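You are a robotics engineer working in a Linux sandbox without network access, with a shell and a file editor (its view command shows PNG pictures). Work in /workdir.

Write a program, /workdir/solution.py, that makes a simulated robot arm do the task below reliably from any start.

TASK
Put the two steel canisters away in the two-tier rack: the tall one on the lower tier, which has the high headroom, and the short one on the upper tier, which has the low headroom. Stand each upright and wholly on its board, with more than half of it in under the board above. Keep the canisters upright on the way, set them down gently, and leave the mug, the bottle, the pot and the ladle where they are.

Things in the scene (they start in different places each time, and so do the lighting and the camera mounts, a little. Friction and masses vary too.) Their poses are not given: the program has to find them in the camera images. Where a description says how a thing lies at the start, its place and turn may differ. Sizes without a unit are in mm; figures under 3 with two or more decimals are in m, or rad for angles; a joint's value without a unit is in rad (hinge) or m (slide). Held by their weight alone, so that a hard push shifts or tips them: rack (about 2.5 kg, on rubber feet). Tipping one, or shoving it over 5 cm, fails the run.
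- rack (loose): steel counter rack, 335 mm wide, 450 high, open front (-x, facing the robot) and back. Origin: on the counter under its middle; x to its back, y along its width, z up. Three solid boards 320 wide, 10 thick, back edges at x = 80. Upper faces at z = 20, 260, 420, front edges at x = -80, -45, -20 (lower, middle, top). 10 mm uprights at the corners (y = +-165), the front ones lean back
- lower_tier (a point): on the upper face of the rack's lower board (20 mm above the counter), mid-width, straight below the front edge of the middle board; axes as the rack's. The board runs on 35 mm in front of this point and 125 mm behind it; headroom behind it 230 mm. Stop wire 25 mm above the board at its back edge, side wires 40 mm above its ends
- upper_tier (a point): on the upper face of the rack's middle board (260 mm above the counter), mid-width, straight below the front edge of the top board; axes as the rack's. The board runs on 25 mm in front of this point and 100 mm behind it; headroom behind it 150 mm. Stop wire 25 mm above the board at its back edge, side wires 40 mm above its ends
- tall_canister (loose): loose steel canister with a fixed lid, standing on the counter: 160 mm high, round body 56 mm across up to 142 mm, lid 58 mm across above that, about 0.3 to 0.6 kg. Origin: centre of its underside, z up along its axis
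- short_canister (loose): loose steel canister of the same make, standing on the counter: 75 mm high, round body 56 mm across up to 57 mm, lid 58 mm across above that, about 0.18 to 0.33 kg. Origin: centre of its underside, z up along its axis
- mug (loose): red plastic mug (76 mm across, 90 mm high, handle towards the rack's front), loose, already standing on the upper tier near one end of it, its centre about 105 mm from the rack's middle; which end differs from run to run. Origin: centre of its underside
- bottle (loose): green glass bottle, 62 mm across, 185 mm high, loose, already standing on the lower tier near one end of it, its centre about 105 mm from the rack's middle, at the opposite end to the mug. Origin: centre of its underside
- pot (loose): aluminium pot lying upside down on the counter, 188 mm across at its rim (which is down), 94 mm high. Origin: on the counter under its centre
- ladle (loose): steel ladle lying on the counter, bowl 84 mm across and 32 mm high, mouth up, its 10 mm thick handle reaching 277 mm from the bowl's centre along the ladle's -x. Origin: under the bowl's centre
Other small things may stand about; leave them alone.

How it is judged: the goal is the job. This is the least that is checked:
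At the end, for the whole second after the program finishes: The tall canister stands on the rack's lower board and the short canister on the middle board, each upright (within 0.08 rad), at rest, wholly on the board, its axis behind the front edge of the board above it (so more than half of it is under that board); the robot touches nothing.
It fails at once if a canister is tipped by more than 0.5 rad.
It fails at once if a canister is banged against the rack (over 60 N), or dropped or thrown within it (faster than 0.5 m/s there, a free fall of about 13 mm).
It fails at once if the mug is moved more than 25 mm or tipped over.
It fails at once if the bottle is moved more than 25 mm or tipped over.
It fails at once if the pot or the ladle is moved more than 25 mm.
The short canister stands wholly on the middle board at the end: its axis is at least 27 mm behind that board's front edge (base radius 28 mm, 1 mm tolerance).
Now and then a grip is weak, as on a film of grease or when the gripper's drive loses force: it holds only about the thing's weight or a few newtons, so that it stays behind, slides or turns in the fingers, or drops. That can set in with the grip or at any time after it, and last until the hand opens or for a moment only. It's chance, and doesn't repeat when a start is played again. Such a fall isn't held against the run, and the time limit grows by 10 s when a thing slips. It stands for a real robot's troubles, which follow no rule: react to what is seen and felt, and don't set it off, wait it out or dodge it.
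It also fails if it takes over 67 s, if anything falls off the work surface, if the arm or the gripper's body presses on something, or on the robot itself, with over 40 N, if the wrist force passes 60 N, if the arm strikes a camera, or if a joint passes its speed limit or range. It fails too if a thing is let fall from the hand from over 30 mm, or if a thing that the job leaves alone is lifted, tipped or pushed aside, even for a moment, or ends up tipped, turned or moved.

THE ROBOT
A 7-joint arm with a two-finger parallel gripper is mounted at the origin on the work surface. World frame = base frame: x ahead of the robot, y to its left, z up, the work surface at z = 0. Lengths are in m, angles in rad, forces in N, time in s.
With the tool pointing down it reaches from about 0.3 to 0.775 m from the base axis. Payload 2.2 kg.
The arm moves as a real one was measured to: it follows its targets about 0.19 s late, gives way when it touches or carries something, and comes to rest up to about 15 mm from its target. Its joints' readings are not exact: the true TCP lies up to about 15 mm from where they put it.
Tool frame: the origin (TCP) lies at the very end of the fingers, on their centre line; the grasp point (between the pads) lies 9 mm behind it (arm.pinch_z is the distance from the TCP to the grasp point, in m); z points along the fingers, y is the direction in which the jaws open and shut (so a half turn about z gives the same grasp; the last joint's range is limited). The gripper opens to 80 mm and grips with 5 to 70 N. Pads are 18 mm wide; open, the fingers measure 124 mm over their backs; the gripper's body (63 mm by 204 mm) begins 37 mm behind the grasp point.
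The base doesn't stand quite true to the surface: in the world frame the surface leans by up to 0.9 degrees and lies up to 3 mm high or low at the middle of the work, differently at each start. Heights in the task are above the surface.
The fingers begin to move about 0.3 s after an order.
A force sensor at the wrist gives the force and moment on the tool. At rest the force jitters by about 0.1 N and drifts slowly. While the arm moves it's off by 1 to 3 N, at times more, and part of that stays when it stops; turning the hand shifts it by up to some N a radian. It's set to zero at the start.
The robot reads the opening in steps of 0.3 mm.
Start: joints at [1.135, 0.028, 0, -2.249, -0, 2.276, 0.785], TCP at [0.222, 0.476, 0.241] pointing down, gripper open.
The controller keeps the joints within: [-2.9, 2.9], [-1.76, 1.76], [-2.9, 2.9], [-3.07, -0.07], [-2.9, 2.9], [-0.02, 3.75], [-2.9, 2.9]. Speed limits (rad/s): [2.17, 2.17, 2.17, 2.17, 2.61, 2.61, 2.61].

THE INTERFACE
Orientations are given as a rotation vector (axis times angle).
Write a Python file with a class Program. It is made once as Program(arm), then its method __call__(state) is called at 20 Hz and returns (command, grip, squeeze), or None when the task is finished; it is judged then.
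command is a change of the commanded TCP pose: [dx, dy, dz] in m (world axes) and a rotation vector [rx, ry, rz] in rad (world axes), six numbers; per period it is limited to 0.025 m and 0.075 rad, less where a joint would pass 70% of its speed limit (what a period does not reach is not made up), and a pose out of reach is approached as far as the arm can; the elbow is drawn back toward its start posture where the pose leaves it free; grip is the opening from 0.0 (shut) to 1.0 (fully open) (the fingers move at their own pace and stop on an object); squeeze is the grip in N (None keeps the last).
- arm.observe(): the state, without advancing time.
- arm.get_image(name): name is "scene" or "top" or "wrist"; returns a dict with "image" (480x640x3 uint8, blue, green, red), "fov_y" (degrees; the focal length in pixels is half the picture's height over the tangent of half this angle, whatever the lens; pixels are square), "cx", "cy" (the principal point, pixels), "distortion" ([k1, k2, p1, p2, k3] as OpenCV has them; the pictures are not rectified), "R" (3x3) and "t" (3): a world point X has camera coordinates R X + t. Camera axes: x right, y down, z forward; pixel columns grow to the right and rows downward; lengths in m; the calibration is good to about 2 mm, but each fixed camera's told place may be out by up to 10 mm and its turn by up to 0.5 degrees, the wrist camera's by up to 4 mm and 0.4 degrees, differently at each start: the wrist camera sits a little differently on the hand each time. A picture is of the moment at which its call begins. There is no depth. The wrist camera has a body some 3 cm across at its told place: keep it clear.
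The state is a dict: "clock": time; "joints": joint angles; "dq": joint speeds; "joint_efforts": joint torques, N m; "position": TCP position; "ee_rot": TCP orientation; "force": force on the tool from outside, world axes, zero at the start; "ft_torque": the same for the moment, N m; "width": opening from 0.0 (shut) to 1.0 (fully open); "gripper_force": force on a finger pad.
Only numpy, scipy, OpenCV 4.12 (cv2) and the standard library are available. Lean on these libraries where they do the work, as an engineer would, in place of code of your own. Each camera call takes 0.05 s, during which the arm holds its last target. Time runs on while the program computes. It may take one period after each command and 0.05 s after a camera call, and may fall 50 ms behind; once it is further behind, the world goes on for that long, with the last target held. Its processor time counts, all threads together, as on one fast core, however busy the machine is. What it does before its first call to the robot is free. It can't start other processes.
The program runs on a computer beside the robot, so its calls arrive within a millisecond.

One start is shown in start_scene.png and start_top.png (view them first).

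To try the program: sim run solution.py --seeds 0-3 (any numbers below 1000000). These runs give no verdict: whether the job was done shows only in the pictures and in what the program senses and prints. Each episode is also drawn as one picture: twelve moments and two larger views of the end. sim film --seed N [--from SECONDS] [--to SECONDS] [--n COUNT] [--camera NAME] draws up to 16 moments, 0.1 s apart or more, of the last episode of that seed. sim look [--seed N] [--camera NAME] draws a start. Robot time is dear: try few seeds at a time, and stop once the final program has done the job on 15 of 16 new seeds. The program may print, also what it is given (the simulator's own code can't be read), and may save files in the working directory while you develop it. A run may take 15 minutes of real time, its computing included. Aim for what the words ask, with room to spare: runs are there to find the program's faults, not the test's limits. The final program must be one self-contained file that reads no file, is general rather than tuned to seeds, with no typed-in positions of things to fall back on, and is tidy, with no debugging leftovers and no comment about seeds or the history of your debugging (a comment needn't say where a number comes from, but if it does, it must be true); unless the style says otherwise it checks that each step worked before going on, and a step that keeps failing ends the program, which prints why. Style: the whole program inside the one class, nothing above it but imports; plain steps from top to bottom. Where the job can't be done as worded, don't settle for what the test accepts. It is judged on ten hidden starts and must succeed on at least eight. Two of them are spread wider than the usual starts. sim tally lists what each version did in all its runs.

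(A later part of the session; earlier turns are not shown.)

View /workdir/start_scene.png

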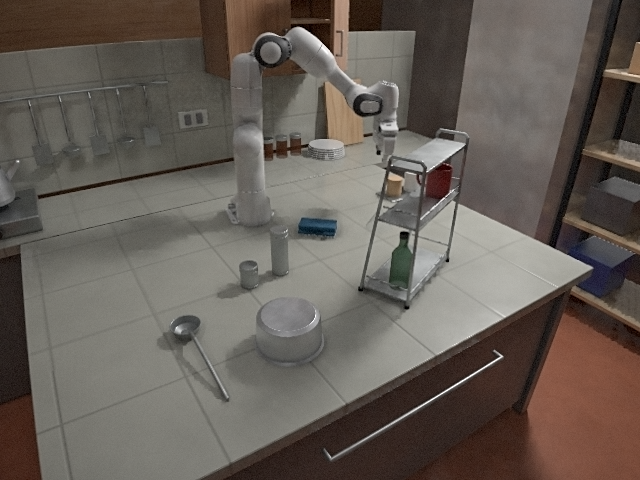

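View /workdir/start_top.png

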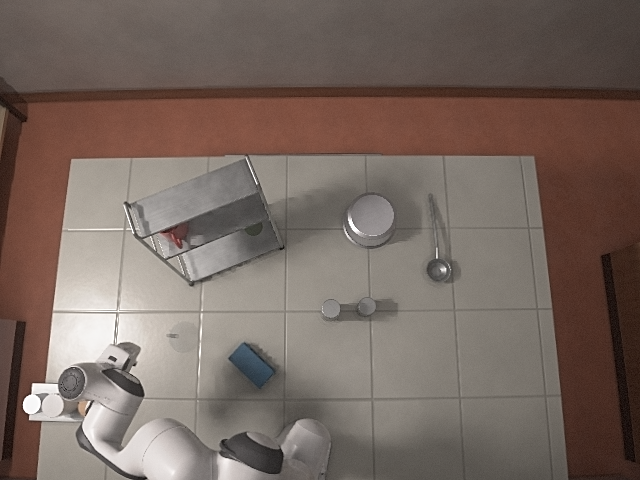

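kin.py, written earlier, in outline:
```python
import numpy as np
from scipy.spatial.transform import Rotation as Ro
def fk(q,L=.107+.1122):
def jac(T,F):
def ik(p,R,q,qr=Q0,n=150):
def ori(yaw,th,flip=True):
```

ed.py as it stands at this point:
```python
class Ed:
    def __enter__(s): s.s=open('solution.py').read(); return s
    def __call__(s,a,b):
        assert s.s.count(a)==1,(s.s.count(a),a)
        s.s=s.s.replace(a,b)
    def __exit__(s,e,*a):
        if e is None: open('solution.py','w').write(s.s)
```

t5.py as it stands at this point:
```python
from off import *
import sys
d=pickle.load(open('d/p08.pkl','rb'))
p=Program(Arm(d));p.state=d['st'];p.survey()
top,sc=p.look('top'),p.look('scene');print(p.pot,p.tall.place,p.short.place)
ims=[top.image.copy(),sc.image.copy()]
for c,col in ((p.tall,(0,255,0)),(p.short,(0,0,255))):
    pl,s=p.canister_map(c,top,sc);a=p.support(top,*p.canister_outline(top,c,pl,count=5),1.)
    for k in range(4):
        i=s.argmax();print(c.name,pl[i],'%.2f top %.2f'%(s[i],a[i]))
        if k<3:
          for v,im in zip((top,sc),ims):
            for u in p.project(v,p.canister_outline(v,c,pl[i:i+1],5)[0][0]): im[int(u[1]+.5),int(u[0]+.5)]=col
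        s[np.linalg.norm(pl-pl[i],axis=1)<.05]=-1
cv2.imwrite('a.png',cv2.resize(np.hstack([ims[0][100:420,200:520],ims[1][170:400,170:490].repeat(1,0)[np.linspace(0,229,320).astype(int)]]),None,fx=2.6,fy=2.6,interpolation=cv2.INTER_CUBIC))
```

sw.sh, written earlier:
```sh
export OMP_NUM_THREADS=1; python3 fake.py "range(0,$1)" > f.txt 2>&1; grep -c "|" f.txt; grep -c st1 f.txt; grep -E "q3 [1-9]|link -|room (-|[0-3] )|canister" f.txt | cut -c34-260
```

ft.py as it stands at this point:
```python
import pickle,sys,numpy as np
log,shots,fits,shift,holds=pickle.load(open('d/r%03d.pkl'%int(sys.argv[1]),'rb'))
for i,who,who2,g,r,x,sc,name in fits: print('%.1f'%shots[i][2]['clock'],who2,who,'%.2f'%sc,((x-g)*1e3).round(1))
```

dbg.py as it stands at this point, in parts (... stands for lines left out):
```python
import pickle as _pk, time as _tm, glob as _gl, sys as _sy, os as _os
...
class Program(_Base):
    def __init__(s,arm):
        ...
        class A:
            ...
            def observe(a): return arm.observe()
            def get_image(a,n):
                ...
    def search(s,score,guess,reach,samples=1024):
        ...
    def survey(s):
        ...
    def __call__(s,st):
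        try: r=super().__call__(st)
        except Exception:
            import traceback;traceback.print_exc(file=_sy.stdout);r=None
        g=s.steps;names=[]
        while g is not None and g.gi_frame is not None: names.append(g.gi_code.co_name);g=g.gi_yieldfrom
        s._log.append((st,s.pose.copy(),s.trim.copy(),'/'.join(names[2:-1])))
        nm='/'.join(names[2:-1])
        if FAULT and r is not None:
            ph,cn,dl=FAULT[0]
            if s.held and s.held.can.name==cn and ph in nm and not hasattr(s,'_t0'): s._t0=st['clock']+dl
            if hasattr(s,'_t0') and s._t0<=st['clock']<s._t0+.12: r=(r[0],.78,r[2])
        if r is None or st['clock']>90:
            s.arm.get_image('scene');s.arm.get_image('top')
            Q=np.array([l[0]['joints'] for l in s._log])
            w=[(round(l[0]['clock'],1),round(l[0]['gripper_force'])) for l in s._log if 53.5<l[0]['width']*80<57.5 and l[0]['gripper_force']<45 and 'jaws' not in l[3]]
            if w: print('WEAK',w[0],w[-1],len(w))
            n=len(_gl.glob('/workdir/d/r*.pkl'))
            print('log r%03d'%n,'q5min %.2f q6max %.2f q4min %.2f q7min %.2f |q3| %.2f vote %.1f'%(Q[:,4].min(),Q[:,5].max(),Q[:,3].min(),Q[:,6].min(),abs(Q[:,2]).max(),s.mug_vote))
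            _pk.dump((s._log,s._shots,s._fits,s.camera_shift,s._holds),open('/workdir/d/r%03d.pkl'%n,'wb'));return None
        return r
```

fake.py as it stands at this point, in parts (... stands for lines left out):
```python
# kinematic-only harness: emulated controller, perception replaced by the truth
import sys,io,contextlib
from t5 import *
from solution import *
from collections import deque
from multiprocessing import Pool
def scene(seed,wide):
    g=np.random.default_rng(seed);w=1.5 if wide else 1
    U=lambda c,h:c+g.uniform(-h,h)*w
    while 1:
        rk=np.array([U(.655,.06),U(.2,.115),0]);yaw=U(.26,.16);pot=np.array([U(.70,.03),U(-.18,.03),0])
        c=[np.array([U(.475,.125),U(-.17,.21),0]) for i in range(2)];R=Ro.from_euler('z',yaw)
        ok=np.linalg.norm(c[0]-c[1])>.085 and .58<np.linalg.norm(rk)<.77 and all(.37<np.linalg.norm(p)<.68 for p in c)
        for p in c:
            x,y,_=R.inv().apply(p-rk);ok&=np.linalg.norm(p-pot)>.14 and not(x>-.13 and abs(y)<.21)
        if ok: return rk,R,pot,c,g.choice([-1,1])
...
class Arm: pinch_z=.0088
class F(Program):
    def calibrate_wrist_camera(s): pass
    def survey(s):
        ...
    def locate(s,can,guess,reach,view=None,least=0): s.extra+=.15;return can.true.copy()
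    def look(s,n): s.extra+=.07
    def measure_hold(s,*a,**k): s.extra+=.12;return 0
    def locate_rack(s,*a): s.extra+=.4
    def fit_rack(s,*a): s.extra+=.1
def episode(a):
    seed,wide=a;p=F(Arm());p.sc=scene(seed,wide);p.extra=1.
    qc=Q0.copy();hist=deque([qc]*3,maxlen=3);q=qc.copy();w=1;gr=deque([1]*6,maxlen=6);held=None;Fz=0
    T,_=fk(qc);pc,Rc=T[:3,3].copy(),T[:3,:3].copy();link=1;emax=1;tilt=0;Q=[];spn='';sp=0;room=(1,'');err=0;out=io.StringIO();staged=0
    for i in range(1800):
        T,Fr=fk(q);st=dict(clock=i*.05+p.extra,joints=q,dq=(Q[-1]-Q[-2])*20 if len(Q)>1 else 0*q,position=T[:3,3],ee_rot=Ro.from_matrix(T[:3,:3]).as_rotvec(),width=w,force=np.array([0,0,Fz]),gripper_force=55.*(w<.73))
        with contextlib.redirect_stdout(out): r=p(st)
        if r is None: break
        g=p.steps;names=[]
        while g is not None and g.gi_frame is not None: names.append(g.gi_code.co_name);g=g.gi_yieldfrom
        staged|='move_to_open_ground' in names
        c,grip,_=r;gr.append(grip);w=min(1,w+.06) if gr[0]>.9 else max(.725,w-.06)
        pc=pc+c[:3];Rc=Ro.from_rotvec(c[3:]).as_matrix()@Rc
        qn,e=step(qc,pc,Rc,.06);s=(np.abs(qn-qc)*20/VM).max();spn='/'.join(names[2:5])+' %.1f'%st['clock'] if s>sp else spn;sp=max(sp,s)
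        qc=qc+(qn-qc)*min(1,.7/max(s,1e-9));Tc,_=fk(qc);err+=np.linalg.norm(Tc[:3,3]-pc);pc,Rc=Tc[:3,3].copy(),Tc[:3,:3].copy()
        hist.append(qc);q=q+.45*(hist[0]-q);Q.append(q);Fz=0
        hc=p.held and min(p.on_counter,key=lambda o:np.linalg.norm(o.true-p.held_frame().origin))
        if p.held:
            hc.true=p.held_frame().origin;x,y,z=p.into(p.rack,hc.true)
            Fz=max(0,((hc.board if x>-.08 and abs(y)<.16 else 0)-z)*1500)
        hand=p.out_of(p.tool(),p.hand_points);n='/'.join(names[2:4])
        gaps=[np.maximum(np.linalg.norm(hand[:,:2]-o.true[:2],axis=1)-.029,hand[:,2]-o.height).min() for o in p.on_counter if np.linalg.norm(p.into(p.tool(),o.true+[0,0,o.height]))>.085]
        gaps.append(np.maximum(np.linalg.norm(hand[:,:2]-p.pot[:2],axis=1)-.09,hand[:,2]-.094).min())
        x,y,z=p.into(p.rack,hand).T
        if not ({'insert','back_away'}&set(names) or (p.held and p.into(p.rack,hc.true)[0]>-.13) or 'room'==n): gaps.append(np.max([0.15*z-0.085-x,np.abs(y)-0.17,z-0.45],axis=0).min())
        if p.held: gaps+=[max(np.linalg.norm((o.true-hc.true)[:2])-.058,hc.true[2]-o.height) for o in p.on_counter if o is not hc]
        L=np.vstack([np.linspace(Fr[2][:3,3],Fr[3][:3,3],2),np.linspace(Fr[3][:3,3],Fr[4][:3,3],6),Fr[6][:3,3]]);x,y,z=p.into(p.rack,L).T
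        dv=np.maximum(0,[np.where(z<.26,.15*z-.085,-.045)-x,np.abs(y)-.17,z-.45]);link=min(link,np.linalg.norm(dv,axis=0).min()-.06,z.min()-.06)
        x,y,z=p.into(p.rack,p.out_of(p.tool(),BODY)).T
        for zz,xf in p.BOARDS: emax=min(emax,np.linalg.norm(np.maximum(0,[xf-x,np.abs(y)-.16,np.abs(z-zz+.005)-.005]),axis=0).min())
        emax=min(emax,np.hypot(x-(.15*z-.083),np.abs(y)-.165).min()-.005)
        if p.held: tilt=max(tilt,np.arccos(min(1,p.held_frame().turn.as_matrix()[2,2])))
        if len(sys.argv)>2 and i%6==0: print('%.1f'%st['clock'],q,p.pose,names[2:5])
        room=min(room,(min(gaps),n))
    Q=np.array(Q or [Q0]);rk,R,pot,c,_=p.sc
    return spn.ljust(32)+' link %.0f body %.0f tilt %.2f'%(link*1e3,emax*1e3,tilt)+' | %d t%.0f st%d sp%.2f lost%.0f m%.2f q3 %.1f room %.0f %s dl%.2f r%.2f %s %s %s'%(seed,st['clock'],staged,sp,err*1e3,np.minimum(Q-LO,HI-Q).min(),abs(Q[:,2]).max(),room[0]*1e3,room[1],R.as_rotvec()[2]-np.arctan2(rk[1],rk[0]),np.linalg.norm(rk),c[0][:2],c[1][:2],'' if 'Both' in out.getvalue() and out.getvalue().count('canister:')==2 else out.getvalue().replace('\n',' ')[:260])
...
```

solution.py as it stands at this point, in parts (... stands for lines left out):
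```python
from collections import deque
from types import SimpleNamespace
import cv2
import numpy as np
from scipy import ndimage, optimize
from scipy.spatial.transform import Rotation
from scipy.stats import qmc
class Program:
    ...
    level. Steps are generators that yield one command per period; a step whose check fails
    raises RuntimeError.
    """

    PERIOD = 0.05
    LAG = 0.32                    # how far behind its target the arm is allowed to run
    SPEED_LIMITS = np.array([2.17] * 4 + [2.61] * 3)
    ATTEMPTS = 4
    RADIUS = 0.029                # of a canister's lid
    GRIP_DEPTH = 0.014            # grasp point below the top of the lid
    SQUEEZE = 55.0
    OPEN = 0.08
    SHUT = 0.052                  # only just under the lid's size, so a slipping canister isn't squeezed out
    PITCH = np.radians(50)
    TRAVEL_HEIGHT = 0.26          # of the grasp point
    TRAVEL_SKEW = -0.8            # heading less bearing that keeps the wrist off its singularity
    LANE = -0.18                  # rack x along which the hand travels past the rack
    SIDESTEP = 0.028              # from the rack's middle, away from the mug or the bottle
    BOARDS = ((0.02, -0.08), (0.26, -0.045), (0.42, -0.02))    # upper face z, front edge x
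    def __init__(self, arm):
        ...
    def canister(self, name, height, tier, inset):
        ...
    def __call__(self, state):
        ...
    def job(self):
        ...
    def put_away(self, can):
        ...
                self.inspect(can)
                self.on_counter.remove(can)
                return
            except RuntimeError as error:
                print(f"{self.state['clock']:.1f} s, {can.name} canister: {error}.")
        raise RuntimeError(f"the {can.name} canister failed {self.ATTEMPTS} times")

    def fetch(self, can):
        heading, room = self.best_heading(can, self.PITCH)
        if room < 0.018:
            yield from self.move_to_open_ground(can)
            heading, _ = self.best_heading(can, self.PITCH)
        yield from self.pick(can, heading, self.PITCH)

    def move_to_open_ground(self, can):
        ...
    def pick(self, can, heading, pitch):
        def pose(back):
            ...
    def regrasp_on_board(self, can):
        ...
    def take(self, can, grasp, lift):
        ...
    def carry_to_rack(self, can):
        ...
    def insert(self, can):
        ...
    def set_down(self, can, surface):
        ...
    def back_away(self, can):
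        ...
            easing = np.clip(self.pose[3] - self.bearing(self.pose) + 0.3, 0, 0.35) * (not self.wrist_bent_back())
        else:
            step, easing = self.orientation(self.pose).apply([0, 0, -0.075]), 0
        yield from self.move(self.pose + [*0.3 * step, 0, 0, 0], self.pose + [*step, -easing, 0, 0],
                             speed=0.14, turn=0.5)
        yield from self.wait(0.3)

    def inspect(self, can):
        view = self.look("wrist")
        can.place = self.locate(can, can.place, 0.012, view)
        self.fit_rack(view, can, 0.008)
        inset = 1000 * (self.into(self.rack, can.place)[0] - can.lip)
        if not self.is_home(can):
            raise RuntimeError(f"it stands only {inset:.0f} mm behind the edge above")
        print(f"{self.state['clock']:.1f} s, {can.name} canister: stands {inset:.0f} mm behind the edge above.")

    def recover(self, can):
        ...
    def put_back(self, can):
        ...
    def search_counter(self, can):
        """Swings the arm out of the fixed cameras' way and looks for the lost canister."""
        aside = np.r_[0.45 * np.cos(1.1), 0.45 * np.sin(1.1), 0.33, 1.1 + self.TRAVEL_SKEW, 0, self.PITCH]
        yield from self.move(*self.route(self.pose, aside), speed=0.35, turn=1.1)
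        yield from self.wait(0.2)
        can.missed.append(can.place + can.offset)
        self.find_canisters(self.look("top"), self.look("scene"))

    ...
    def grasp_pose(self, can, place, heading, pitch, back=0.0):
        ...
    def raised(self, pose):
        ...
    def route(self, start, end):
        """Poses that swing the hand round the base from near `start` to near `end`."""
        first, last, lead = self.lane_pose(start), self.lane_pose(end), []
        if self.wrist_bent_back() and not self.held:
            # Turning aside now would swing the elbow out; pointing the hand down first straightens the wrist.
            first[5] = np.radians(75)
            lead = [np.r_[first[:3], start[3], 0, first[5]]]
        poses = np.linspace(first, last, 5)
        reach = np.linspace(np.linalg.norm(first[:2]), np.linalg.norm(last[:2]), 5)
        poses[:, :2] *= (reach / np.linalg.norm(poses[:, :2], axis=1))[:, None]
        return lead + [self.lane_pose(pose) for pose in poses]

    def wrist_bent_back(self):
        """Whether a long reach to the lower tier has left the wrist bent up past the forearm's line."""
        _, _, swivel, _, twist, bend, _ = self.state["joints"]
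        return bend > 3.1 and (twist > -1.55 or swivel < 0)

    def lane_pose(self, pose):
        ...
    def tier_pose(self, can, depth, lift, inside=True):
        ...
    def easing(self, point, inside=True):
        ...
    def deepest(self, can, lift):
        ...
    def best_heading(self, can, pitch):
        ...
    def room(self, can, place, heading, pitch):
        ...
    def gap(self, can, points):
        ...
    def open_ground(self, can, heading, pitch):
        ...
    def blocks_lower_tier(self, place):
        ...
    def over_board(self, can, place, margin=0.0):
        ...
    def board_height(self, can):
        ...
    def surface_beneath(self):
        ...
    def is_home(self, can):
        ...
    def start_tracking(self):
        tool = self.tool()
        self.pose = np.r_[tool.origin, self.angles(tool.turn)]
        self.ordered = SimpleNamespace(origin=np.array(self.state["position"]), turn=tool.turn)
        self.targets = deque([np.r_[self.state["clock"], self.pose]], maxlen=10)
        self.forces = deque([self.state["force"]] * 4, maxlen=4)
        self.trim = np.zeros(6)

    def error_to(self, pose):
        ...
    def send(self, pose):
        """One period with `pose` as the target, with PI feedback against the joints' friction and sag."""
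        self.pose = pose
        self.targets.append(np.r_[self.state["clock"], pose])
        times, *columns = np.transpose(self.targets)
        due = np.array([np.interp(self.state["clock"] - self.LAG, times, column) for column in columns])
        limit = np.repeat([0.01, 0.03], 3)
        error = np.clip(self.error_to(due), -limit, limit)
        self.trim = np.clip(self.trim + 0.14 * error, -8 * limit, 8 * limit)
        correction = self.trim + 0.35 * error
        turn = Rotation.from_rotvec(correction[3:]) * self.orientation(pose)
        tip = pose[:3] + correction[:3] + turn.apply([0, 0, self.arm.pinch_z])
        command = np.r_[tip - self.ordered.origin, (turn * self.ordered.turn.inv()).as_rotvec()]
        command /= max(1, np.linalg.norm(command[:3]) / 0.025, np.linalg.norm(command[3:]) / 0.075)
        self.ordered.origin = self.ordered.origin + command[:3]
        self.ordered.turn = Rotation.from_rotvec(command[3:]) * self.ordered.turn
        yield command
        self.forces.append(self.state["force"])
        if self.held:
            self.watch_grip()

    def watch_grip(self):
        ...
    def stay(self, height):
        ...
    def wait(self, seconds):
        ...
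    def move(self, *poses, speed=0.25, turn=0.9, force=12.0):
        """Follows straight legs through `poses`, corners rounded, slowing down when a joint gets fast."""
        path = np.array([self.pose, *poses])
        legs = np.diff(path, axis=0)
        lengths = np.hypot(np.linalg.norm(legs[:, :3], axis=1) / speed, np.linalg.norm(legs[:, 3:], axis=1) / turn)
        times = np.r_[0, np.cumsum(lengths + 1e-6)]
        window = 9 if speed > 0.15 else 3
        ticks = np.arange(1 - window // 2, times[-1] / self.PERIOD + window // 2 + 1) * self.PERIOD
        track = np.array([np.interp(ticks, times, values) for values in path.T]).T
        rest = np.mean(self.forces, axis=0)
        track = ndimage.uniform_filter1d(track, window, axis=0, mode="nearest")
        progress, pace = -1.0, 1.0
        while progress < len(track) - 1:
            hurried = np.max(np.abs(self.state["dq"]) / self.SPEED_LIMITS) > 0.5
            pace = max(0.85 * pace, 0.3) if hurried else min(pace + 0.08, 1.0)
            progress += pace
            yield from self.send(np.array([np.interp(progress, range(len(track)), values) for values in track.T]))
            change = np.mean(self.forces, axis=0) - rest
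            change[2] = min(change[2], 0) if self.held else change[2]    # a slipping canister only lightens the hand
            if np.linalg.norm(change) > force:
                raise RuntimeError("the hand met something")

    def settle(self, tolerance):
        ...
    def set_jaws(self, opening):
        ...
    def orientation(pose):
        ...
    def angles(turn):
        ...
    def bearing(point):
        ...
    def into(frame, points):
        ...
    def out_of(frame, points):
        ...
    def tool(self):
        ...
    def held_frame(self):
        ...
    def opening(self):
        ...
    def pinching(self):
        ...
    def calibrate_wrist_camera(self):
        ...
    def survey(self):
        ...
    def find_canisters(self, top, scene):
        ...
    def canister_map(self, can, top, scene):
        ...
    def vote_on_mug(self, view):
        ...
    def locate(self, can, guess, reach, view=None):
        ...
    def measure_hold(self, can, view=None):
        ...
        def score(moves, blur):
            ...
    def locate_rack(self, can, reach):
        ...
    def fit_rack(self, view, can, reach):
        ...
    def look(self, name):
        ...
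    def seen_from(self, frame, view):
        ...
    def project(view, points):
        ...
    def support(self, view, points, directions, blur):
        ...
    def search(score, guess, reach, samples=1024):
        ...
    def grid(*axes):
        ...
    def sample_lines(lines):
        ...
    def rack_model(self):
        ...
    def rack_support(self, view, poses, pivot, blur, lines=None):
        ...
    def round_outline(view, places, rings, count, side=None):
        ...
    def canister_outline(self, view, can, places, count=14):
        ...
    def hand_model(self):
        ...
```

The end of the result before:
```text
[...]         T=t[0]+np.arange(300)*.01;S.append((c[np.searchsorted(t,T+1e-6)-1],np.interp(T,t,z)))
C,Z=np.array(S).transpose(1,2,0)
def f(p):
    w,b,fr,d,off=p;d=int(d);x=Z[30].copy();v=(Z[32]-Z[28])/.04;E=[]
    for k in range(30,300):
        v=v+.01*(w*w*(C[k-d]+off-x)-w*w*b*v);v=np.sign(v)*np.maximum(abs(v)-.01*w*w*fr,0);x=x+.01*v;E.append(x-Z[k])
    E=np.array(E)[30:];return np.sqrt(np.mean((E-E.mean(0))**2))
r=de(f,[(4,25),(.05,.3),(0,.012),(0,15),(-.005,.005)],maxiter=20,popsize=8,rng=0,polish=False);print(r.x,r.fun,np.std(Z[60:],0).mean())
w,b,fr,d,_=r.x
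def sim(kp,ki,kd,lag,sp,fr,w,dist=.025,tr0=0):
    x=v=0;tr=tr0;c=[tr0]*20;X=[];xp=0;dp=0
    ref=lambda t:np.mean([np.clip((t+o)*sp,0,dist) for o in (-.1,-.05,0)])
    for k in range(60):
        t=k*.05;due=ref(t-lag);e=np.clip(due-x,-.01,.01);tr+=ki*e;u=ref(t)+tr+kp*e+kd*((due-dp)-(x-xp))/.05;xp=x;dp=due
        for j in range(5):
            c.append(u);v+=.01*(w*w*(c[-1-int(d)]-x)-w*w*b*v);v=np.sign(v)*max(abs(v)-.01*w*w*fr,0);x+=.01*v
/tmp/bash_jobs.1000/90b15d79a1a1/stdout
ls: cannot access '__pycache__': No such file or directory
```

```bash
cd /workdir && grep -n -A14 "def step" /tmp/bash_jobs.1000/90b15d79a1a1/stdout | head -40; ls /tmp/bash_jobs.1000/90b15d79a1a1/; ls -t /tmp/bash_jobs.1000 | head -3
```

```text
505e8454cf6a
grep: /tmp/bash_jobs.1000/90b15d79a1a1/stdout: No such file or directory
ls: cannot access '/tmp/bash_jobs.1000/90b15d79a1a1/': No such file or directory
```

```bash
cd /workdir && cat > emu.py <<'E'
from kin import *
def step(q,p,R,k=.06,lam=1e-4,n=2,mode=0):
    for i in range(n):
        T,F=fk(q);J=jac(T,F)
        e=np.r_[p-T[:3,3],Ro.from_matrix(R@T[:3,:3].T).as_rotvec()]
        P=J.T@np.linalg.inv(J@J.T+lam*np.eye(6));N=np.eye(7)-P@J
        pull=[N[:,2]*-q[2],N@(Q0-q),N@((Q0-q)*[0,1,1,1,0,0,0])][mode]*k
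        q=np.clip(q+P@e+(pull if i==0 else 0),LO+.02,HI-[.02]*5 .__rmul__(1)*0 if 0 else HI-.0)
    return q,np.linalg.norm(e)
E
sed -i 's/HI-\[.02\].*else HI-.0)/HI)/' emu.py
cat > idn.py <<'E'
from emu import *
import pickle,itertools
from solution import Program as Pg
from multiprocessing import Pool
np.set_printoptions(precision=2,suppress=True,linewidth=200)
def cmds(n,tmax):
    log=pickle.load(open('d/r%03d.pkl'%n,'rb'))[0];st=log[0][0];o=np.array(st['position']);Rr=Ro.from_rotvec(st['ee_rot']);pt=np.zeros(6);out=[]
    for st,pose,tr,_ in log[:-1]:
        if st['clock']>tmax: break
        c=tr+.35*(tr-pt)/.14;pt=tr;t=Ro.from_rotvec(c[3:])*Pg.orientation(pose);tip=pose[:3]+c[:3]+t.apply([0,0,.0088])
        m=np.r_[tip-o,(t*Rr.inv()).as_rotvec()];m/=max(1,np.linalg.norm(m[:3])/.025,np.linalg.norm(m[3:])/.075);o=o+m[:3];Rr=Ro.from_rotvec(m[3:])*Rr;out.append((m,st['joints'],st['clock']))
    return out
D=[cmds(26,20),cmds(12,40),cmds(19,40)]
def run(a,show=False):
    r=[]
    for C in D:
        qc=np.array(C[0][1]);Q=[]
        for m,_,_ in C:
            T,_=fk(qc);qn,_=step(qc,T[:3,3]+m[:3],Ro.from_rotvec(m[3:]).as_matrix()@T[:3,:3],*a)
            s=(abs(qn-qc)*20/VM).max();qc=qc+(qn-qc)*min(1,.7/max(s,1e-9));Q.append(qc)
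        Q=np.array(Q)[:-5];Z=np.array([c[1] for c in C])[5:];r.append(np.sqrt(np.mean((Q-Z)**2)))
        if show and C is D[0]:
            for i in range(180,len(Q),8): print('%.1f'%C[i][2],Q[i],Z[i])
    return np.sum(r),np.array(r),a
if __name__=='__main__':
    R=sorted(Pool(4).map(run,list(itertools.product([.02,.04,.06,.1,.2],[1e-6,1e-4,1e-3,1e-2],[2,6],[0,1,2]))),key=lambda r:r[0])
    for r in R[:10]: print(r)
    run(R[0][2],True)
E
OMP_NUM_THREADS=1 python3 idn.py
```

```text
(np.float64(0.896608484877573), array([0.2 , 0.14, 0.55]), (0.2, 1e-06, 6, 2))
(np.float64(0.8971261389831305), array([0.2 , 0.14, 0.55]), (0.2, 0.0001, 6, 2))
(np.float64(0.8973438409037644), array([0.2 , 0.14, 0.55]), (0.2, 1e-06, 2, 2))
(np.float64(0.8975696168047806), array([0.2 , 0.14, 0.56]), (0.2, 0.001, 6, 2))
(np.float64(0.8999853819437792), array([0.21, 0.14, 0.56]), (0.2, 0.0001, 2, 2))
(np.float64(0.9074227464043823), array([0.17, 0.11, 0.63]), (0.06, 0.01, 6, 2))
(np.float64(0.9077153217288175), array([0.16, 0.11, 0.63]), (0.04, 0.01, 6, 2))
(np.float64(0.9211838836502246), array([0.18, 0.11, 0.63]), (0.1, 0.01, 6, 2))
(np.float64(0.9214080810999562), array([0.19, 0.14, 0.59]), (0.04, 1e-06, 2, 2))
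(np.float64(0.9233414875910151), array([0.19, 0.12, 0.62]), (0.2, 0.001, 2, 2))
10.0 [-0.12  0.14 -0.03 -2.29 -1.55  3.11 -0.79] [-0.02  0.12 -0.12 -2.33 -1.55  3.11 -0.75]
10.4 [-0.15  0.21 -0.01 -2.22 -1.69  3.22 -0.76] [-0.07  0.21 -0.1  -2.23 -1.71  3.21 -0.72]
10.9 [-0.18  0.24  0.   -2.18 -1.75  3.27 -0.73] [-0.17  0.23  0.   -2.19 -1.78  3.24 -0.69]
11.3 [-0.16  0.33 -0.05 -2.09 -1.74  3.36 -0.84] [-0.25  0.32  0.06 -2.12 -1.74  3.31 -0.85]
11.7 [-0.07  0.45 -0.15 -1.94 -1.83  3.46 -0.81] [-0.06  0.43 -0.16 -2.   -1.74  3.45 -0.88]
12.1 [-0.08  0.54 -0.16 -1.81 -1.93  3.54 -0.76] [-0.    0.53 -0.25 -1.87 -1.79  3.55 -0.88]
12.7 [-0.08  0.56 -0.15 -1.77 -1.98  3.55 -0.71] [ 0.01  0.56 -0.27 -1.84 -1.81  3.57 -0.86]
13.1 [-0.03  0.63 -0.19 -1.66 -2.03  3.57 -0.61] [ 0.06  0.62 -0.31 -1.74 -1.84  3.59 -0.77]
13.5 [ 0.02  0.68 -0.22 -1.56 -2.1   3.6  -0.49] [ 0.12  0.68 -0.36 -1.64 -1.89  3.61 -0.67]
13.9 [ 0.    0.69 -0.2  -1.55 -2.14  3.59 -0.46] [ 0.12  0.7  -0.37 -1.63 -1.9   3.62 -0.65]
14.3 [-0.02  0.69 -0.17 -1.55 -2.14  3.56 -0.47] [ 0.12  0.7  -0.36 -1.63 -1.9   3.62 -0.65]
14.8 [-0.    0.69 -0.18 -1.57 -2.12  3.56 -0.48] [ 0.1   0.7  -0.34 -1.63 -1.89  3.62 -0.66]
15.2 [ 0.01  0.68 -0.19 -1.58 -2.13  3.55 -0.47] [ 0.11  0.7  -0.35 -1.62 -1.89  3.62 -0.66]
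15.6 [-0.11  0.56 -0.08 -1.76 -2.1   3.48 -0.59] [ 0.06  0.62 -0.3  -1.75 -1.84  3.58 -0.77]
16.0 [-0.27  0.43  0.05 -1.97 -2.    3.43 -0.78] [-0.03  0.46 -0.24 -1.98 -1.73  3.55 -0.99]
16.5 [-0.16  0.42 -0.08 -1.97 -1.99  3.48 -0.76] [ 0.01  0.44 -0.29 -2.01 -1.81  3.55 -0.91]
16.9 [ 0.15  0.45 -0.38 -1.75 -2.48  3.73 -0.15] [ 0.21  0.44 -0.47 -1.81 -2.36  3.72 -0.28]
17.3 [ 0.07  0.46 -0.27 -1.63 -2.77  3.75  0.15] [-0.1   0.43 -0.03 -1.73 -2.84  3.74  0.17]
17.7 [ 0.2   0.49 -0.4  -1.51 -2.88  3.75  0.39] [ 0.05  0.39 -0.2  -1.81 -2.87  3.75  0.31]
18.1 [ 0.46  0.72 -0.75 -1.25 -2.88  3.75  0.89] [ 0.42  0.4  -0.55 -1.85 -2.88  3.75  0.7 ]
18.5 [ 0.4   1.05 -0.94 -0.71 -2.88  3.75  1.34] [ 0.63  0.49 -0.78 -1.87 -2.88  3.75  1.12]
18.9 [ 0.42  1.25 -1.46 -0.62 -2.51  3.73  1.45] [ 0.86  0.6  -1.05 -1.95 -2.88  3.75  1.44]
19.3 [ 0.63  1.32 -1.54 -1.01 -2.88  3.6   1.79] [ 1.06  0.72 -1.33 -2.13 -2.88  3.67  1.6 ]
19.7 [ 0.65  1.57 -1.67 -1.14 -2.88  3.59  2.04] [ 1.04  0.85 -1.31 -2.24 -2.78  3.51  1.68]
```

```bash
cd /workdir && sed -i 's/D=\[cmds.*/D=[cmds(26,19.5),cmds(25,40),cmds(23,40),cmds(22,20)]/; s/\[.02,.04,.06,.1,.2\],\[1e-6,1e-4,1e-3,1e-2\],\[2,6\],\[0,1,2\]/[.02,.04,.07,.12,.25],[1e-4,3e-3,1e-2,3e-2],[1,3],[0,1,2]/' idn.py; OMP_NUM_THREADS=1 python3 idn.py
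```

```text
(np.float64(0.3666493397520518), array([0.16, 0.09, 0.08, 0.03]), (0.04, 0.003, 3, 2))
(np.float64(0.36957559372356696), array([0.17, 0.09, 0.08, 0.03]), (0.04, 0.003, 3, 0))
(np.float64(0.3782838014274326), array([0.18, 0.09, 0.08, 0.03]), (0.04, 0.0001, 3, 0))
(np.float64(0.3791782583776453), array([0.17, 0.09, 0.08, 0.03]), (0.04, 0.0001, 3, 2))
(np.float64(0.37936195349988433), array([0.15, 0.11, 0.08, 0.04]), (0.04, 0.01, 3, 0))
(np.float64(0.38940119065211876), array([0.16, 0.1 , 0.09, 0.04]), (0.07, 0.003, 3, 2))
(np.float64(0.3952689311302394), array([0.17, 0.1 , 0.08, 0.04]), (0.04, 0.01, 3, 2))
(np.float64(0.3957437957501587), array([0.18, 0.09, 0.09, 0.04]), (0.07, 0.003, 3, 0))
(np.float64(0.4026002534312687), array([0.15, 0.11, 0.09, 0.04]), (0.07, 0.01, 3, 0))
(np.float64(0.4053152577457268), array([0.18, 0.1 , 0.09, 0.04]), (0.07, 0.0001, 3, 2))
10.0 [-0.13  0.14 -0.01 -2.29 -1.54  3.11 -0.79] [-0.02  0.12 -0.12 -2.33 -1.55  3.11 -0.75]
10.4 [-0.15  0.2  -0.01 -2.22 -1.65  3.22 -0.8 ] [-0.07  0.21 -0.1  -2.23 -1.71  3.21 -0.72]
10.9 [-0.17  0.23 -0.01 -2.19 -1.67  3.27 -0.81] [-0.17  0.23  0.   -2.19 -1.78  3.24 -0.69]
11.3 [-0.18  0.33 -0.02 -2.1  -1.69  3.35 -0.9 ] [-0.25  0.32  0.06 -2.12 -1.74  3.31 -0.85]
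11.7 [-0.16  0.43 -0.05 -1.99 -1.73  3.43 -0.93] [-0.06  0.43 -0.16 -2.   -1.74  3.45 -0.88]
12.1 [-0.12  0.52 -0.11 -1.88 -1.82  3.51 -0.91] [-0.    0.53 -0.25 -1.87 -1.79  3.55 -0.88]
12.7 [-0.11  0.54 -0.12 -1.85 -1.84  3.52 -0.88] [ 0.01  0.56 -0.27 -1.84 -1.81  3.57 -0.86]
13.1 [-0.06  0.6  -0.16 -1.76 -1.88  3.54 -0.8 ] [ 0.06  0.62 -0.31 -1.74 -1.84  3.59 -0.77]
13.5 [ 0.    0.65 -0.22 -1.68 -1.92  3.56 -0.7 ] [ 0.12  0.68 -0.36 -1.64 -1.89  3.61 -0.67]
13.9 [-0.    0.66 -0.21 -1.67 -1.94  3.55 -0.69] [ 0.12  0.7  -0.37 -1.63 -1.9   3.62 -0.65]
14.3 [-0.04  0.66 -0.16 -1.69 -1.92  3.52 -0.73] [ 0.12  0.7  -0.36 -1.63 -1.9   3.62 -0.65]
14.8 [-0.05  0.65 -0.15 -1.71 -1.91  3.51 -0.75] [ 0.1   0.7  -0.34 -1.63 -1.89  3.62 -0.66]
15.2 [-0.05  0.64 -0.14 -1.72 -1.9   3.49 -0.76] [ 0.11  0.7  -0.35 -1.62 -1.89  3.62 -0.66]
15.6 [-0.2   0.53  0.   -1.88 -1.86  3.43 -0.88] [ 0.06  0.62 -0.3  -1.75 -1.84  3.58 -0.77]
16.0 [-0.36  0.41  0.13 -2.05 -1.83  3.4  -0.99] [-0.03  0.46 -0.24 -1.98 -1.73  3.55 -0.99]
16.5 [-0.28  0.4   0.04 -2.05 -1.85  3.43 -0.95] [ 0.01  0.44 -0.29 -2.01 -1.81  3.55 -0.91]
16.9 [ 0.18  0.42 -0.44 -1.87 -2.32  3.67 -0.34] [ 0.21  0.44 -0.47 -1.81 -2.36  3.72 -0.28]
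17.3 [ 0.25  0.45 -0.52 -1.76 -2.53  3.75 -0.08] [-0.1   0.43 -0.03 -1.73 -2.84  3.74  0.17]
17.7 [ 0.36  0.48 -0.62 -1.64 -2.75  3.75  0.25] [ 0.05  0.39 -0.2  -1.81 -2.87  3.75  0.31]
18.1 [ 0.52  0.69 -0.82 -1.41 -2.88  3.75  0.79] [ 0.42  0.4  -0.55 -1.85 -2.88  3.75  0.7 ]
18.5 [ 0.49  1.04 -1.02 -0.93 -2.88  3.75  1.31] [ 0.63  0.49 -0.78 -1.87 -2.88  3.75  1.12]
18.9 [ 0.49  1.29 -1.34 -0.71 -2.88  3.75  1.71] [ 0.86  0.6  -1.05 -1.95 -2.88  3.75  1.44]
```

```bash
cd /workdir && cp solution.py v15.py && python3 - <<'E'
from kin import *
import pickle
from solution import Program as Pg
for q7 in (-.9,0,.5):
    q=np.array([0,.4,-.2,-2,-1.7,3.5,q7]);T,F=fk(q);R=T[:3,:3]
    print(q7,(R.T@F[5][:3,2]).round(3),(R.T@(F[5][:3,3]-T[:3,3])).round(4), Ro.from_euler('Z',np.pi/4-q7).apply([[0,1,0],[-.088,0,-.2192]]).round(3))
for n in (22,23,25,19,20):
    log=pickle.load(open('d/r%03d.pkl'%n,'rb'))[0];t=np.array([l[0]['clock'] for l in log]);P=np.array([l[1][:3] for l in log]);X=np.array([l[0]['position']-Ro.from_rotvec(l[0]['ee_rot']).apply([0,0,.0088]) for l in log])
    e=np.linalg.norm(np.c_[[np.interp(t-.32,t,c) for c in P.T]].T-X,axis=1);print(n,np.percentile(e,[90,99,100]).round(3))
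E
```

```text
-0.9 [-0.993 -0.114 -0.   ] [ 0.0101 -0.0874 -0.2192] [[-0.993 -0.114  0.   ]
 [ 0.01  -0.087 -0.219]]
0 [-0.707  0.707 -0.   ] [-0.0622 -0.0622 -0.2192] [[-0.707  0.707  0.   ]
 [-0.062 -0.062 -0.219]]
0.5 [-0.282  0.96  -0.   ] [-0.0844 -0.0248 -0.2192] [[-0.282  0.96   0.   ]
 [-0.084 -0.025 -0.219]]
22 [0.014 0.023 0.043]
23 [0.012 0.02  0.023]
25 [0.011 0.018 0.021]
19 [0.012 0.017 0.024]
20 [0.012 0.018 0.02 ]
```

```bash
cd /workdir && cat > t2.py <<'E'
from ed import Ed
with Ed() as rep:
    rep('''        first, last, lead = self.lane_pose(start), self.lane_pose(end), []
        if self.wrist_bent_back() and not self.held:
            # Turning aside now would swing the elbow out; pointing the hand down first straightens the wrist.
            first[5] = np.radians(75)
            lead = [np.r_[first[:3], start[3], 0, first[5]]]
''','''        first, last = self.lane_pose(start), self.lane_pose(end)
''')
    rep("return lead + [self.lane_pose","return [self.lane_pose")
    rep('''        _, _, swivel, _, twist, bend, _ = self.state["joints"]
        return bend > 3.1 and (twist > -1.55 or swivel < 0)
''','''        return self.state["joints"][5] > 3.1
''')
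    rep("Whether a long reach to the lower tier has left the wrist bent up past","Whether a long reach into the rack has left the wrist bent back past")
    rep('''    def inspect(self, can):
''','''    def straighten_wrist(self):
        """Before leaving the rack, unbends the wrist about joint 6 alone; other turns swing the elbow out."""
        x, y, z = self.into(self.rack, self.pose[:3])
        if not self.wrist_bent_back() or x < self.LANE or abs(y) > 0.12:
            return
        yield from self.move(np.r_[self.out_of(self.rack, [self.LANE, y, z]), self.pose[3:]])
        yield from self.wait(0.2)
        bend, spin = self.state["joints"][5:]
        hand = self.orientation(self.pose)
        axis, lever = (hand * Rotation.from_euler("Z", np.pi / 4 - spin)).apply([[0, 1, 0], self.WRIST_TO_GRASP])
        turns = [Rotation.from_rotvec(angle * axis) for angle in np.linspace(0, 2.8 - bend, 4)]
        yield from self.move(*[np.r_[self.pose[:3] - lever + turn.apply(lever), self.angles(turn * hand)]
                               for turn in turns])

    def inspect(self, can):
''')
    rep('''    ATTEMPTS = 4
''','''    WRIST_TO_GRASP = (0.088, 0, 0.21)    # from joint 6's axis to the grasp point: across and along the fingers
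    ATTEMPTS = 4
''')
    rep('''    def fetch(self, can):
''','''    def fetch(self, can):
        yield from self.straighten_wrist()
''')
    rep('''        aside = np.r_[0.45''','''        yield from self.straighten_wrist()
        aside = np.r_[0.45''')
    rep('''        self.ordered = SimpleNamespace(origin=np.array(self.state["position"]), turn=tool.turn)
''','')
    rep('''        self.trim = np.zeros(6)
''','''        self.error = np.zeros(6)    # of the arm against the target of LAG ago
        self.owed = np.zeros(6)     # motion that a period's limit has held back
''')
    rep('''        self.pose = pose
        self.targets''','''        before, after = self.orientation(self.pose), self.orientation(pose)
        pinch = [0, 0, self.arm.pinch_z]
        step = np.r_[pose[:3] + after.apply(pinch) - self.sent[:3] - before.apply(pinch),
                     (after * before.inv()).as_rotvec()]
        self.pose = self.sent = pose
        self.targets''')
    rep("before, after = self.orientation(self.pose), self.orientation(pose)","before, after = self.orientation(self.sent), self.orientation(pose)")
    rep("        self.pose = np.r_[tool.origin, self.angles(tool.turn)]","        self.pose = self.sent = np.r_[tool.origin, self.angles(tool.turn)]")
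    rep('''        self.trim = np.clip(self.trim + 0.14 * error, -8 * limit, 8 * limit)
        correction = self.trim + 0.35 * error
        turn = Rotation.from_rotvec(correction[3:]) * self.orientation(pose)
        tip = pose[:3] + correction[:3] + turn.apply([0, 0, self.arm.pinch_z])
        command = np.r_[tip - self.ordered.origin, (turn * self.ordered.turn.inv()).as_rotvec()]
        command /= max(1, np.linalg.norm(command[:3]) / 0.025, np.linalg.norm(command[3:]) / 0.075)
        self.ordered.origin = self.ordered.origin + command[:3]
        self.ordered.turn = Rotation.from_rotvec(command[3:]) * self.ordered.turn
''','''        wanted = self.owed + step + 0.14 * error + 0.35 * (error - self.error)
        command = wanted / max(1, np.linalg.norm(wanted[:3]) / 0.025, np.linalg.norm(wanted[3:]) / 0.075)
        self.error, self.owed = error, wanted - command
''')
    rep('''        error = np.clip(self.error_to(due), -limit, limit)
''','''        error = self.error_to(due)
        self.astray = np.linalg.norm(error[:3]) > 0.03
        error = np.clip(error, -limit, limit)
''')
    rep('''        self.error = np.zeros(6)''','''        self.astray = False
        self.error = np.zeros(6)''')
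    rep('''            hurried = np.max(np.abs(self.state["dq"]) / self.SPEED_LIMITS) > 0.5''','''            hurried = self.astray or np.max(np.abs(self.state["dq"]) / self.SPEED_LIMITS) > 0.5''')
    rep("slowing down when a joint gets fast.","slowing when the arm cannot keep up.")
E
python3 t2.py; sed -i 's/s.trim.copy()/s.owed.copy()/' dbg.py
sed -i 's/from t5 import \*/from emu import *\nimport os/; s/qn,e=step(qc,pc,Rc,.06)/qn,e=step(qc,pc,Rc,float(os.environ.get("K",.04)),3e-3,3,0)/; s/^from solution import \*/exec("from %s import *"%os.environ.get("M","solution"))/' fake.py
sed -i 's/^def scene(seed,wide):/def scene(seed,wide):\n    if seed==1000: return np.array([.711,.054,0]),Ro.from_euler("z",.37),np.array([.758,-.256,0]),[np.array([.565,-.17,0]),np.array([.43,-.235,0])],-1/' fake.py
export OMP_NUM_THREADS=1; for M in v15 solution; do for K in .015 .04; do M=$M K=$K python3 fake.py "[1000]"; done; done
for M in v15 solution; do for K in .015 .04; do echo $M $K; M=$M K=$K bash sw.sh 200 >g.txt; head -2 g.txt; grep -c "q3 [1-9]" f.txt; grep -c "link -" f.txt;  grep -c "m0.00" f.txt; grep canister f.txt| cut -c34-260; cp f.txt f_$M$K.txt; done; done
```

```text
back_away/move/send 38.0         link 39 body 2 tilt 0.04 | 1000 t39 st0 sp0.64 lost42 m0.02 q3 0.5 room 22 fetch/pick dl0.29 r0.71 [ 0.565 -0.17 ] [ 0.43  -0.235] 
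back_away/move/send 36.5         link 39 body 3 tilt 0.04 | 1000 t38 st0 sp0.65 lost34 m0.02 q3 0.4 room 22 fetch/pick dl0.29 r0.71 [ 0.565 -0.17 ] [ 0.43  -0.235] 
carry_to_rack/move/send 29.6     link 39 body 3 tilt 0.03 | 1000 t39 st0 sp0.57 lost61 m0.02 q3 0.8 room 22 fetch/straighten_wrist dl0.29 r0.71 [ 0.565 -0.17 ] [ 0.43  -0.235] 
carry_to_rack/move/send 29.5     link 39 body 3 tilt 0.04 | 1000 t39 st0 sp0.56 lost46 m0.02 q3 0.8 room 22 fetch/straighten_wrist dl0.29 r0.71 [ 0.565 -0.17 ] [ 0.43  -0.235] 
v15 .015
200
56
14
5
3
link -60 body 0 tilt 0.01 | 132 t37 st0 sp2.31 lost567 m0.00 q3 1.5 room -115 fetch/pick dl0.34 r0.74 [0.58865657 0.01142746] [ 0.44030319 -0.1656879 ] 17.6 s, tall canister: stands 10 mm behind the edge above. 23.5 s, short ca
link -55 body -4 tilt 0.00 | 161 t40 st0 sp1.14 lost457 m0.00 q3 1.5 room -81 fetch/pick dl0.26 r0.73 [ 0.49575823 -0.39782624] [ 0.51583399 -0.20599931] 19.7 s, tall canister: stands 10 mm behind the edge above. 25.6 s, short 
link 39 body 11 tilt 0.03 | 165 t36 st0 sp1.09 lost172 m0.25 q3 0.5 room -38 recover/put_back dl-0.08 r0.71 [0.41969015 0.07944286] [ 0.48772114 -0.23305847] 15.1 s, tall canister: the arm did not reach its target. 17.0 s, tall
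link 46 body 9 tilt 0.00 | 169 t17 st0 sp0.36 lost1 m0.17 q3 0.3 room 45 fetch/pick dl-0.36 r0.68 [ 0.39795364 -0.00395877] [0.62487271 0.13119533] 17.0 s, tall canister: stands 14 mm behind the edge above. 17.0 s, short canist
link 50 body 0 tilt 0.64 | 174 t56 st0 sp0.81 lost180 m0.02 q3 0.6 room -58 regrasp_on_board/take dl0.42 r0.69 [0.44548721 0.02307342] [ 0.36555662 -0.39099329] 19.0 s, tall canister: stands 11 mm behind the edge above. 34.8 s,
link -60 body -0 tilt 0.00 | 176 t37 st0 sp2.46 lost810 m0.00 q3 1.6 room -119 fetch/pick dl0.36 r0.73 [0.42243152 0.03151944] [ 0.35563877 -0.35104879] 17.0 s, tall canister: stands 10 mm behind the edge above. 23.4 s, short c
v15 .04
200
60
6
0
0
link 46 body 9 tilt 0.00 | 169 t17 st0 sp0.36 lost2 m0.17 q3 0.3 room 45 fetch/pick dl-0.36 r0.68 [ 0.39795364 -0.00395877] [0.62487271 0.13119533] 17.0 s, tall canister: stands 14 mm behind the edge above. 17.0 s, short canist
solution .015
200
64
14
2
0
link 39 body 11 tilt 0.00 | 165 t37 st0 sp0.61 lost100 m0.25 q3 0.4 room -38 recover/put_back dl-0.08 r0.71 [0.41969015 0.07944286] [ 0.48772114 -0.23305847] 15.1 s, tall canister: the arm did not reach its target. 17.1 s, tall
link 46 body 9 tilt 0.00 | 169 t17 st0 sp0.36 lost1 m0.17 q3 0.3 room 43 fetch/pick dl-0.36 r0.68 [ 0.39795364 -0.00395877] [0.62487271 0.13119533] 17.0 s, tall canister: stands 14 mm behind the edge above. 17.0 s, short canist
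solution .04
200
66
12
0
0
link 46 body 9 tilt 0.00 | 169 t17 st0 sp0.35 lost2 m0.17 q3 0.3 room 43 fetch/pick dl-0.36 r0.68 [ 0.39795364 -0.00395877] [0.62487271 0.13119533] 17.0 s, tall canister: stands 14 mm behind the edge above. 17.0 s, short canist
```

```bash
cd /workdir && grep -E "q3 [1-9]|link -|room (-|[0-3] )|body -" f_solution.015.txt | cut -c1-150; export OMP_NUM_THREADS=1; K=.015 python3 fake.py "[1000]" v | sed -n '45,125p' | cut -c1-170
```

```text
back_away/move/send 38.2         link 22 body 4 tilt 0.00 | 2 t39 st0 sp0.72 lost56 m0.02 q3 1.2 room 23 fetch/straighten_wrist dl0.12 r0.64 [ 0.53214
carry_to_rack/move/send 27.1     link 10 body 4 tilt 0.01 | 3 t37 st0 sp0.82 lost93 m0.02 q3 2.3 room 20 fetch/straighten_wrist dl0.13 r0.62 [ 0.45828
fetch/pick/move 21.6             link 29 body 0 tilt 0.03 | 16 t40 st0 sp0.67 lost62 m0.02 q3 1.1 room 23 fetch/straighten_wrist dl0.18 r0.66 [ 0.4518
fetch/pick/move 31.3             link 38 body 5 tilt 0.00 | 20 t47 st1 sp1.02 lost26 m0.43 q3 1.0 room 4 fetch/move_to_open_ground dl-0.16 r0.66 [ 0.3
back_away/move/send 47.9         link 18 body 4 tilt 0.00 | 36 t49 st1 sp0.73 lost70 m0.02 q3 1.3 room 23 fetch/straighten_wrist dl0.11 r0.64 [ 0.4777
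back_away/move/send 37.8         link 26 body 4 tilt 0.00 | 67 t39 st0 sp0.69 lost47 m0.02 q3 1.0 room 23 fetch/straighten_wrist dl0.09 r0.65 [ 0.4578
fetch/pick/move 20.6             link 27 body 0 tilt 0.04 | 81 t40 st0 sp0.66 lost61 m0.02 q3 1.1 room 23 fetch/straighten_wrist dl0.19 r0.66 [ 0.4757
fetch/pick/move 23.9             link 8 body 4 tilt 0.04 | 90 t47 st0 sp0.79 lost209 m0.02 q3 1.0 room 15 fetch/straighten_wrist dl0.18 r0.61 [ 0.5221
fetch/pick/move 20.9             link -1 body 9 tilt 0.00 | 92 t40 st0 sp0.82 lost117 m0.02 q3 0.6 room 23 fetch/straighten_wrist dl-0.03 r0.61 [ 0.46
fetch/pick/move 31.3             link 16 body 9 tilt 0.00 | 98 t47 st1 sp1.10 lost34 m0.02 q3 2.1 room 25 fetch/straighten_wrist dl-0.08 r0.65 [0.4556
carry_to_rack/move/send 26.6     link 10 body 4 tilt 0.03 | 111 t37 st0 sp1.06 lost129 m0.02 q3 2.3 room 19 fetch/straighten_wrist dl0.13 r0.62 [0.436
fetch/pick/move 32.9             link 38 body 7 tilt 0.01 | 113 t48 st1 sp0.88 lost118 m0.02 q3 2.0 room 19 fetch/straighten_wrist dl0.04 r0.72 [ 0.39
fetch/pick/move 30.9             link 39 body 9 tilt 0.00 | 125 t47 st1 sp0.70 lost20 m0.28 q3 2.0 room 21 fetch/move_to_open_ground dl-0.16 r0.72 [ 0
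fetch/pick/move 20.1             link -1 body 9 tilt 0.00 | 128 t38 st0 sp0.76 lost27 m0.03 q3 0.6 room 26 fetch/straighten_wrist dl-0.10 r0.59 [ 0.44
fetch/pick/move 13.9             link 38 body 4 tilt 0.00 | 145 t45 st1 sp0.79 lost30 m0.03 q3 2.0 room 4 fetch/pick dl0.24 r0.76 [0.4678689  0.024995
fetch/pick/move 31.6             link 23 body -4 tilt 0.00 | 149 t47 st1 sp0.69 lost4 m0.39 q3 0.7 room -5 fetch/move_to_open_ground dl-0.37 r0.72 [ 0
fetch/pick/move 21.4             link 39 body 11 tilt 0.00 | 165 t37 st0 sp0.61 lost100 m0.25 q3 0.4 room -38 recover/put_back dl-0.08 r0.71 [0.419690
carry_to_rack/move/send 31.6     link 45 body 0 tilt 1.45 | 174 t44 st0 sp0.65 lost161 m0.02 q3 1.0 room 21 fetch/straighten_wrist dl0.42 r0.69 [0.445
 -0.29947032] [ 0.565      -0.17        0.15599995 -1.09226848  0.          0.87266463] ['fetch', 'pick', 'take']
8.0 [ 0.0784952   0.30324269 -0.34276578 -2.23438498 -1.27234787  2.70931496
 -0.34895004] [ 0.565      -0.17        0.168      -1.09226848  0.          0.87266463] ['fetch', 'pick', 'take']
8.4 [ 0.06419522  0.296671   -0.32730827 -2.23536737 -1.27145434  2.70321658
 -0.35406429] [ 0.565      -0.17        0.17216665 -1.09226848  0.          0.87266463] ['carry_to_rack', 'move', 'send']
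8.7 [ 0.04762664  0.24404909 -0.30452495 -2.24721564 -1.22376678  2.67427849
 -0.42027454] [ 0.56496405 -0.16919136  0.21711096 -1.09094658  0.          0.87266468] ['carry_to_rack', 'move', 'send']
9.0 [ 0.04247306  0.14190962 -0.26789939 -2.2706301  -1.13705526  2.61691243
 -0.53760793] [ 0.56307877 -0.13787488  0.25761103 -1.03936682  0.          0.87266663] ['carry_to_rack', 'move', 'send']
9.3 [ 0.07113799  0.06984797 -0.21713944 -2.3132008  -1.12160381  2.58542807
 -0.56576939] [ 0.55554556 -0.07259061  0.26       -0.9289255   0.          0.87267064] ['carry_to_rack', 'move', 'send']
9.6 [ 0.11171785  0.00860137 -0.16036261 -2.36499978 -1.12856968  2.57711642
 -0.5744569 ] [ 5.48627059e-01 -1.99363446e-02  2.57130554e-01 -7.79981211e-01
 -6.34054498e-09  8.72673768e-01] ['carry_to_rack', 'move', 'send']
9.9 [ 1.16946261e-01 -3.96460535e-04 -1.41820290e-01 -2.39586811e+00
 -1.20471904e+00  2.68122661e+00 -6.15832777e-01] [ 5.57913375e-01 -5.30213277e-03  2.46305182e-01 -5.41299252e-01
 -3.02611087e-08  8.72674383e-01] ['carry_to_rack', 'move', 'send']
10.2 [ 0.09018492  0.0366564  -0.15465995 -2.38958829 -1.33767886  2.86521874
 -0.68356075] [ 5.71700864e-01  4.55264982e-05  2.33510458e-01 -2.80638608e-01
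 -5.85333003e-08  8.72674383e-01] ['carry_to_rack', 'move', 'send']
10.5 [ 0.04912304  0.11346016 -0.17694311 -2.33242445 -1.50945337  3.0724613
 -0.73325644] [ 5.82640568e-01  4.28863449e-03  2.23358465e-01 -7.38170432e-02
 -8.09659116e-08  8.72674383e-01] ['carry_to_rack', 'move', 'send']
10.8 [ 0.01885298  0.17246447 -0.18228079 -2.27095664 -1.63680127  3.19469641
 -0.73437399] [ 5.84958169e-01  5.18754657e-03  2.21207743e-01 -3.00014246e-02
 -8.57183113e-08  8.72674383e-01] ['carry_to_rack', 'settle', 'wait']
11.1 [ 3.09543295e-03  1.94860487e-01 -1.72662521e-01 -2.24300667e+00
 -1.69032530e+00  3.22486348e+00 -7.12653270e-01] [ 5.84958169e-01  5.18754657e-03  2.21207743e-01 -3.00014246e-02
 -8.57183113e-08  8.72674383e-01] ['carry_to_rack', 'settle', 'send']
11.8 [-0.01367201  0.20736588 -0.1611508  -2.22448831 -1.73156685  3.246374
 -0.69618932] [ 5.90248702e-01  4.60735074e-03  2.17796057e-01 -2.88289360e-03
 -8.57183113e-08  8.72674383e-01] ['carry_to_rack', 'move', 'send']
12.1 [-0.06477755  0.27158777 -0.12471859 -2.14468143 -1.80849361  3.30585991
 -0.68561775] [ 6.06120301e-01  2.86676324e-03  2.07560998e-01  7.84726993e-02
 -8.57183113e-08  8.72674383e-01] ['carry_to_rack', 'move', 'send']
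12.4 [-0.1374698   0.33146789 -0.06067492 -2.0749786  -1.85562247  3.34575502
 -0.7035197 ] [ 6.21991900e-01  1.12617575e-03  1.97325940e-01  1.59828292e-01
 -8.57183113e-08  8.72674383e-01] ['carry_to_rack', 'move', 'send']
12.7 [-2.09382084e-01  4.08978868e-01  3.18788002e-04 -1.99501525e+00
 -1.87850635e+00  3.39267778e+00 -7.64884491e-01] [ 6.37863500e-01 -6.14411743e-04  1.87090881e-01  2.41183885e-01
 -8.57183113e-08  8.72674383e-01] ['carry_to_rack', 'move', 'send']
13.0 [-0.2309345   0.48153808  0.01053765 -1.91748286 -1.89715192  3.44521725
 -0.81297384] [ 6.45435827e-01 -1.44484469e-03  1.82207743e-01  2.79998575e-01
 -8.57183113e-08  8.72674383e-01] ['carry_to_rack', 'settle', 'wait']
13.3 [-0.23103736  0.50663171  0.00646699 -1.888736   -1.90572936  3.46548591
 -0.82415795] [ 6.45435827e-01 -1.44484469e-03  1.82207743e-01  2.79998575e-01
 -8.57183113e-08  8.72674383e-01] ['carry_to_rack', 'settle', 'send']
14.0 [-0.21068366  0.5364843  -0.01077036 -1.85125423 -1.91399651  3.47685358
 -0.81250126] [ 6.57764827e-01  3.33711999e-03  1.75127678e-01  2.79998575e-01
 -8.57183113e-08  8.72674383e-01] ['insert', 'move', 'send']
14.3 [-0.16287855  0.57391385 -0.0525379  -1.79573498 -1.93013054  3.49226288
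 -0.77048823] [ 6.73863770e-01  9.58130719e-03  1.72207743e-01  2.79998575e-01
 -8.57183113e-08  8.72674383e-01] ['insert', 'move', 'send']
14.6 [-0.08032404  0.62260081 -0.13193543 -1.70852569 -1.96578835  3.5275732
 -0.68160888] [ 6.88596239e-01  1.52954889e-02  1.72207743e-01  2.79998575e-01
 -8.57183113e-08  8.72674383e-01] ['insert', 'move', 'send']
14.9 [-0.03977122  0.64904599 -0.17254008 -1.65915637 -1.98853651  3.54866182
 -0.62879756] [ 6.88970033e-01  1.54404698e-02  1.72207743e-01  2.79998575e-01
 -8.57183113e-08  8.72674383e-01] ['insert', 'settle', 'send']
15.2 [-0.02072535  0.66421903 -0.19167967 -1.63053517 -2.00307292  3.56000063
 -0.5978911 ] [ 6.88970033e-01  1.54404698e-02  1.71307743e-01  2.79998575e-01
 -8.57183113e-08  8.72674383e-01] ['insert', 'set_down', 'send']
15.7 [-0.02959878  0.67078256 -0.18005812 -1.62731782 -2.00329504  3.55388031
 -0.60200166] [ 6.88970033e-01  1.54404698e-02  1.65907743e-01  2.79998575e-01
 -8.57183113e-08  8.72674383e-01] ['insert', 'set_down', 'send']
16.0 [-0.04330354  0.67651227 -0.16290022 -1.62816937 -2.00042     3.54436581
 -0.61284819] [ 6.88970033e-01  1.54404698e-02  1.60507743e-01  2.79998575e-01
 -8.57183113e-08  8.72674383e-01] ['insert', 'set_down', 'send']
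16.4 [-0.05249378  0.67857158 -0.15151019 -1.62973647 -2.0003105   3.5383804
 -0.61851739] [ 6.88842813e-01  1.53871258e-02  1.62210437e-01  2.79998575e-01
 -8.57183113e-08  8.72674383e-01] ['insert', 'set_down', 'set_jaws']
16.7 [-0.05450791  0.67858362 -0.14867699 -1.62881111 -2.00436454  3.53746991
 -0.61538749] [ 6.88842813e-01  1.53871258e-02  1.62210437e-01  2.79998575e-01
 -8.57183113e-08  8.72674383e-01] ['insert', 'set_down', 'set_jaws']
17.0 [-0.10825883  0.635533   -0.09600412 -1.69456704 -1.99470187  3.51409474
 -0.66486992] [ 6.57886044e-01  3.38013540e-03  1.73278355e-01  2.79998575e-01
 -8.57183113e-08  8.72674383e-01] ['back_away', 'move', 'send']
17.3 [-0.23635366  0.54757281  0.02121431 -1.83170286 -1.96448335  3.47074941
 -0.77345388] [ 6.22195101e-01 -1.04630667e-02  1.86038875e-01  2.79998575e-01
 -8.57183113e-08  8.72674383e-01] ['back_away', 'move', 'send']
17.6 [-0.34300983  0.49114738  0.11369295 -1.92414083 -1.93651761  3.44481317
```

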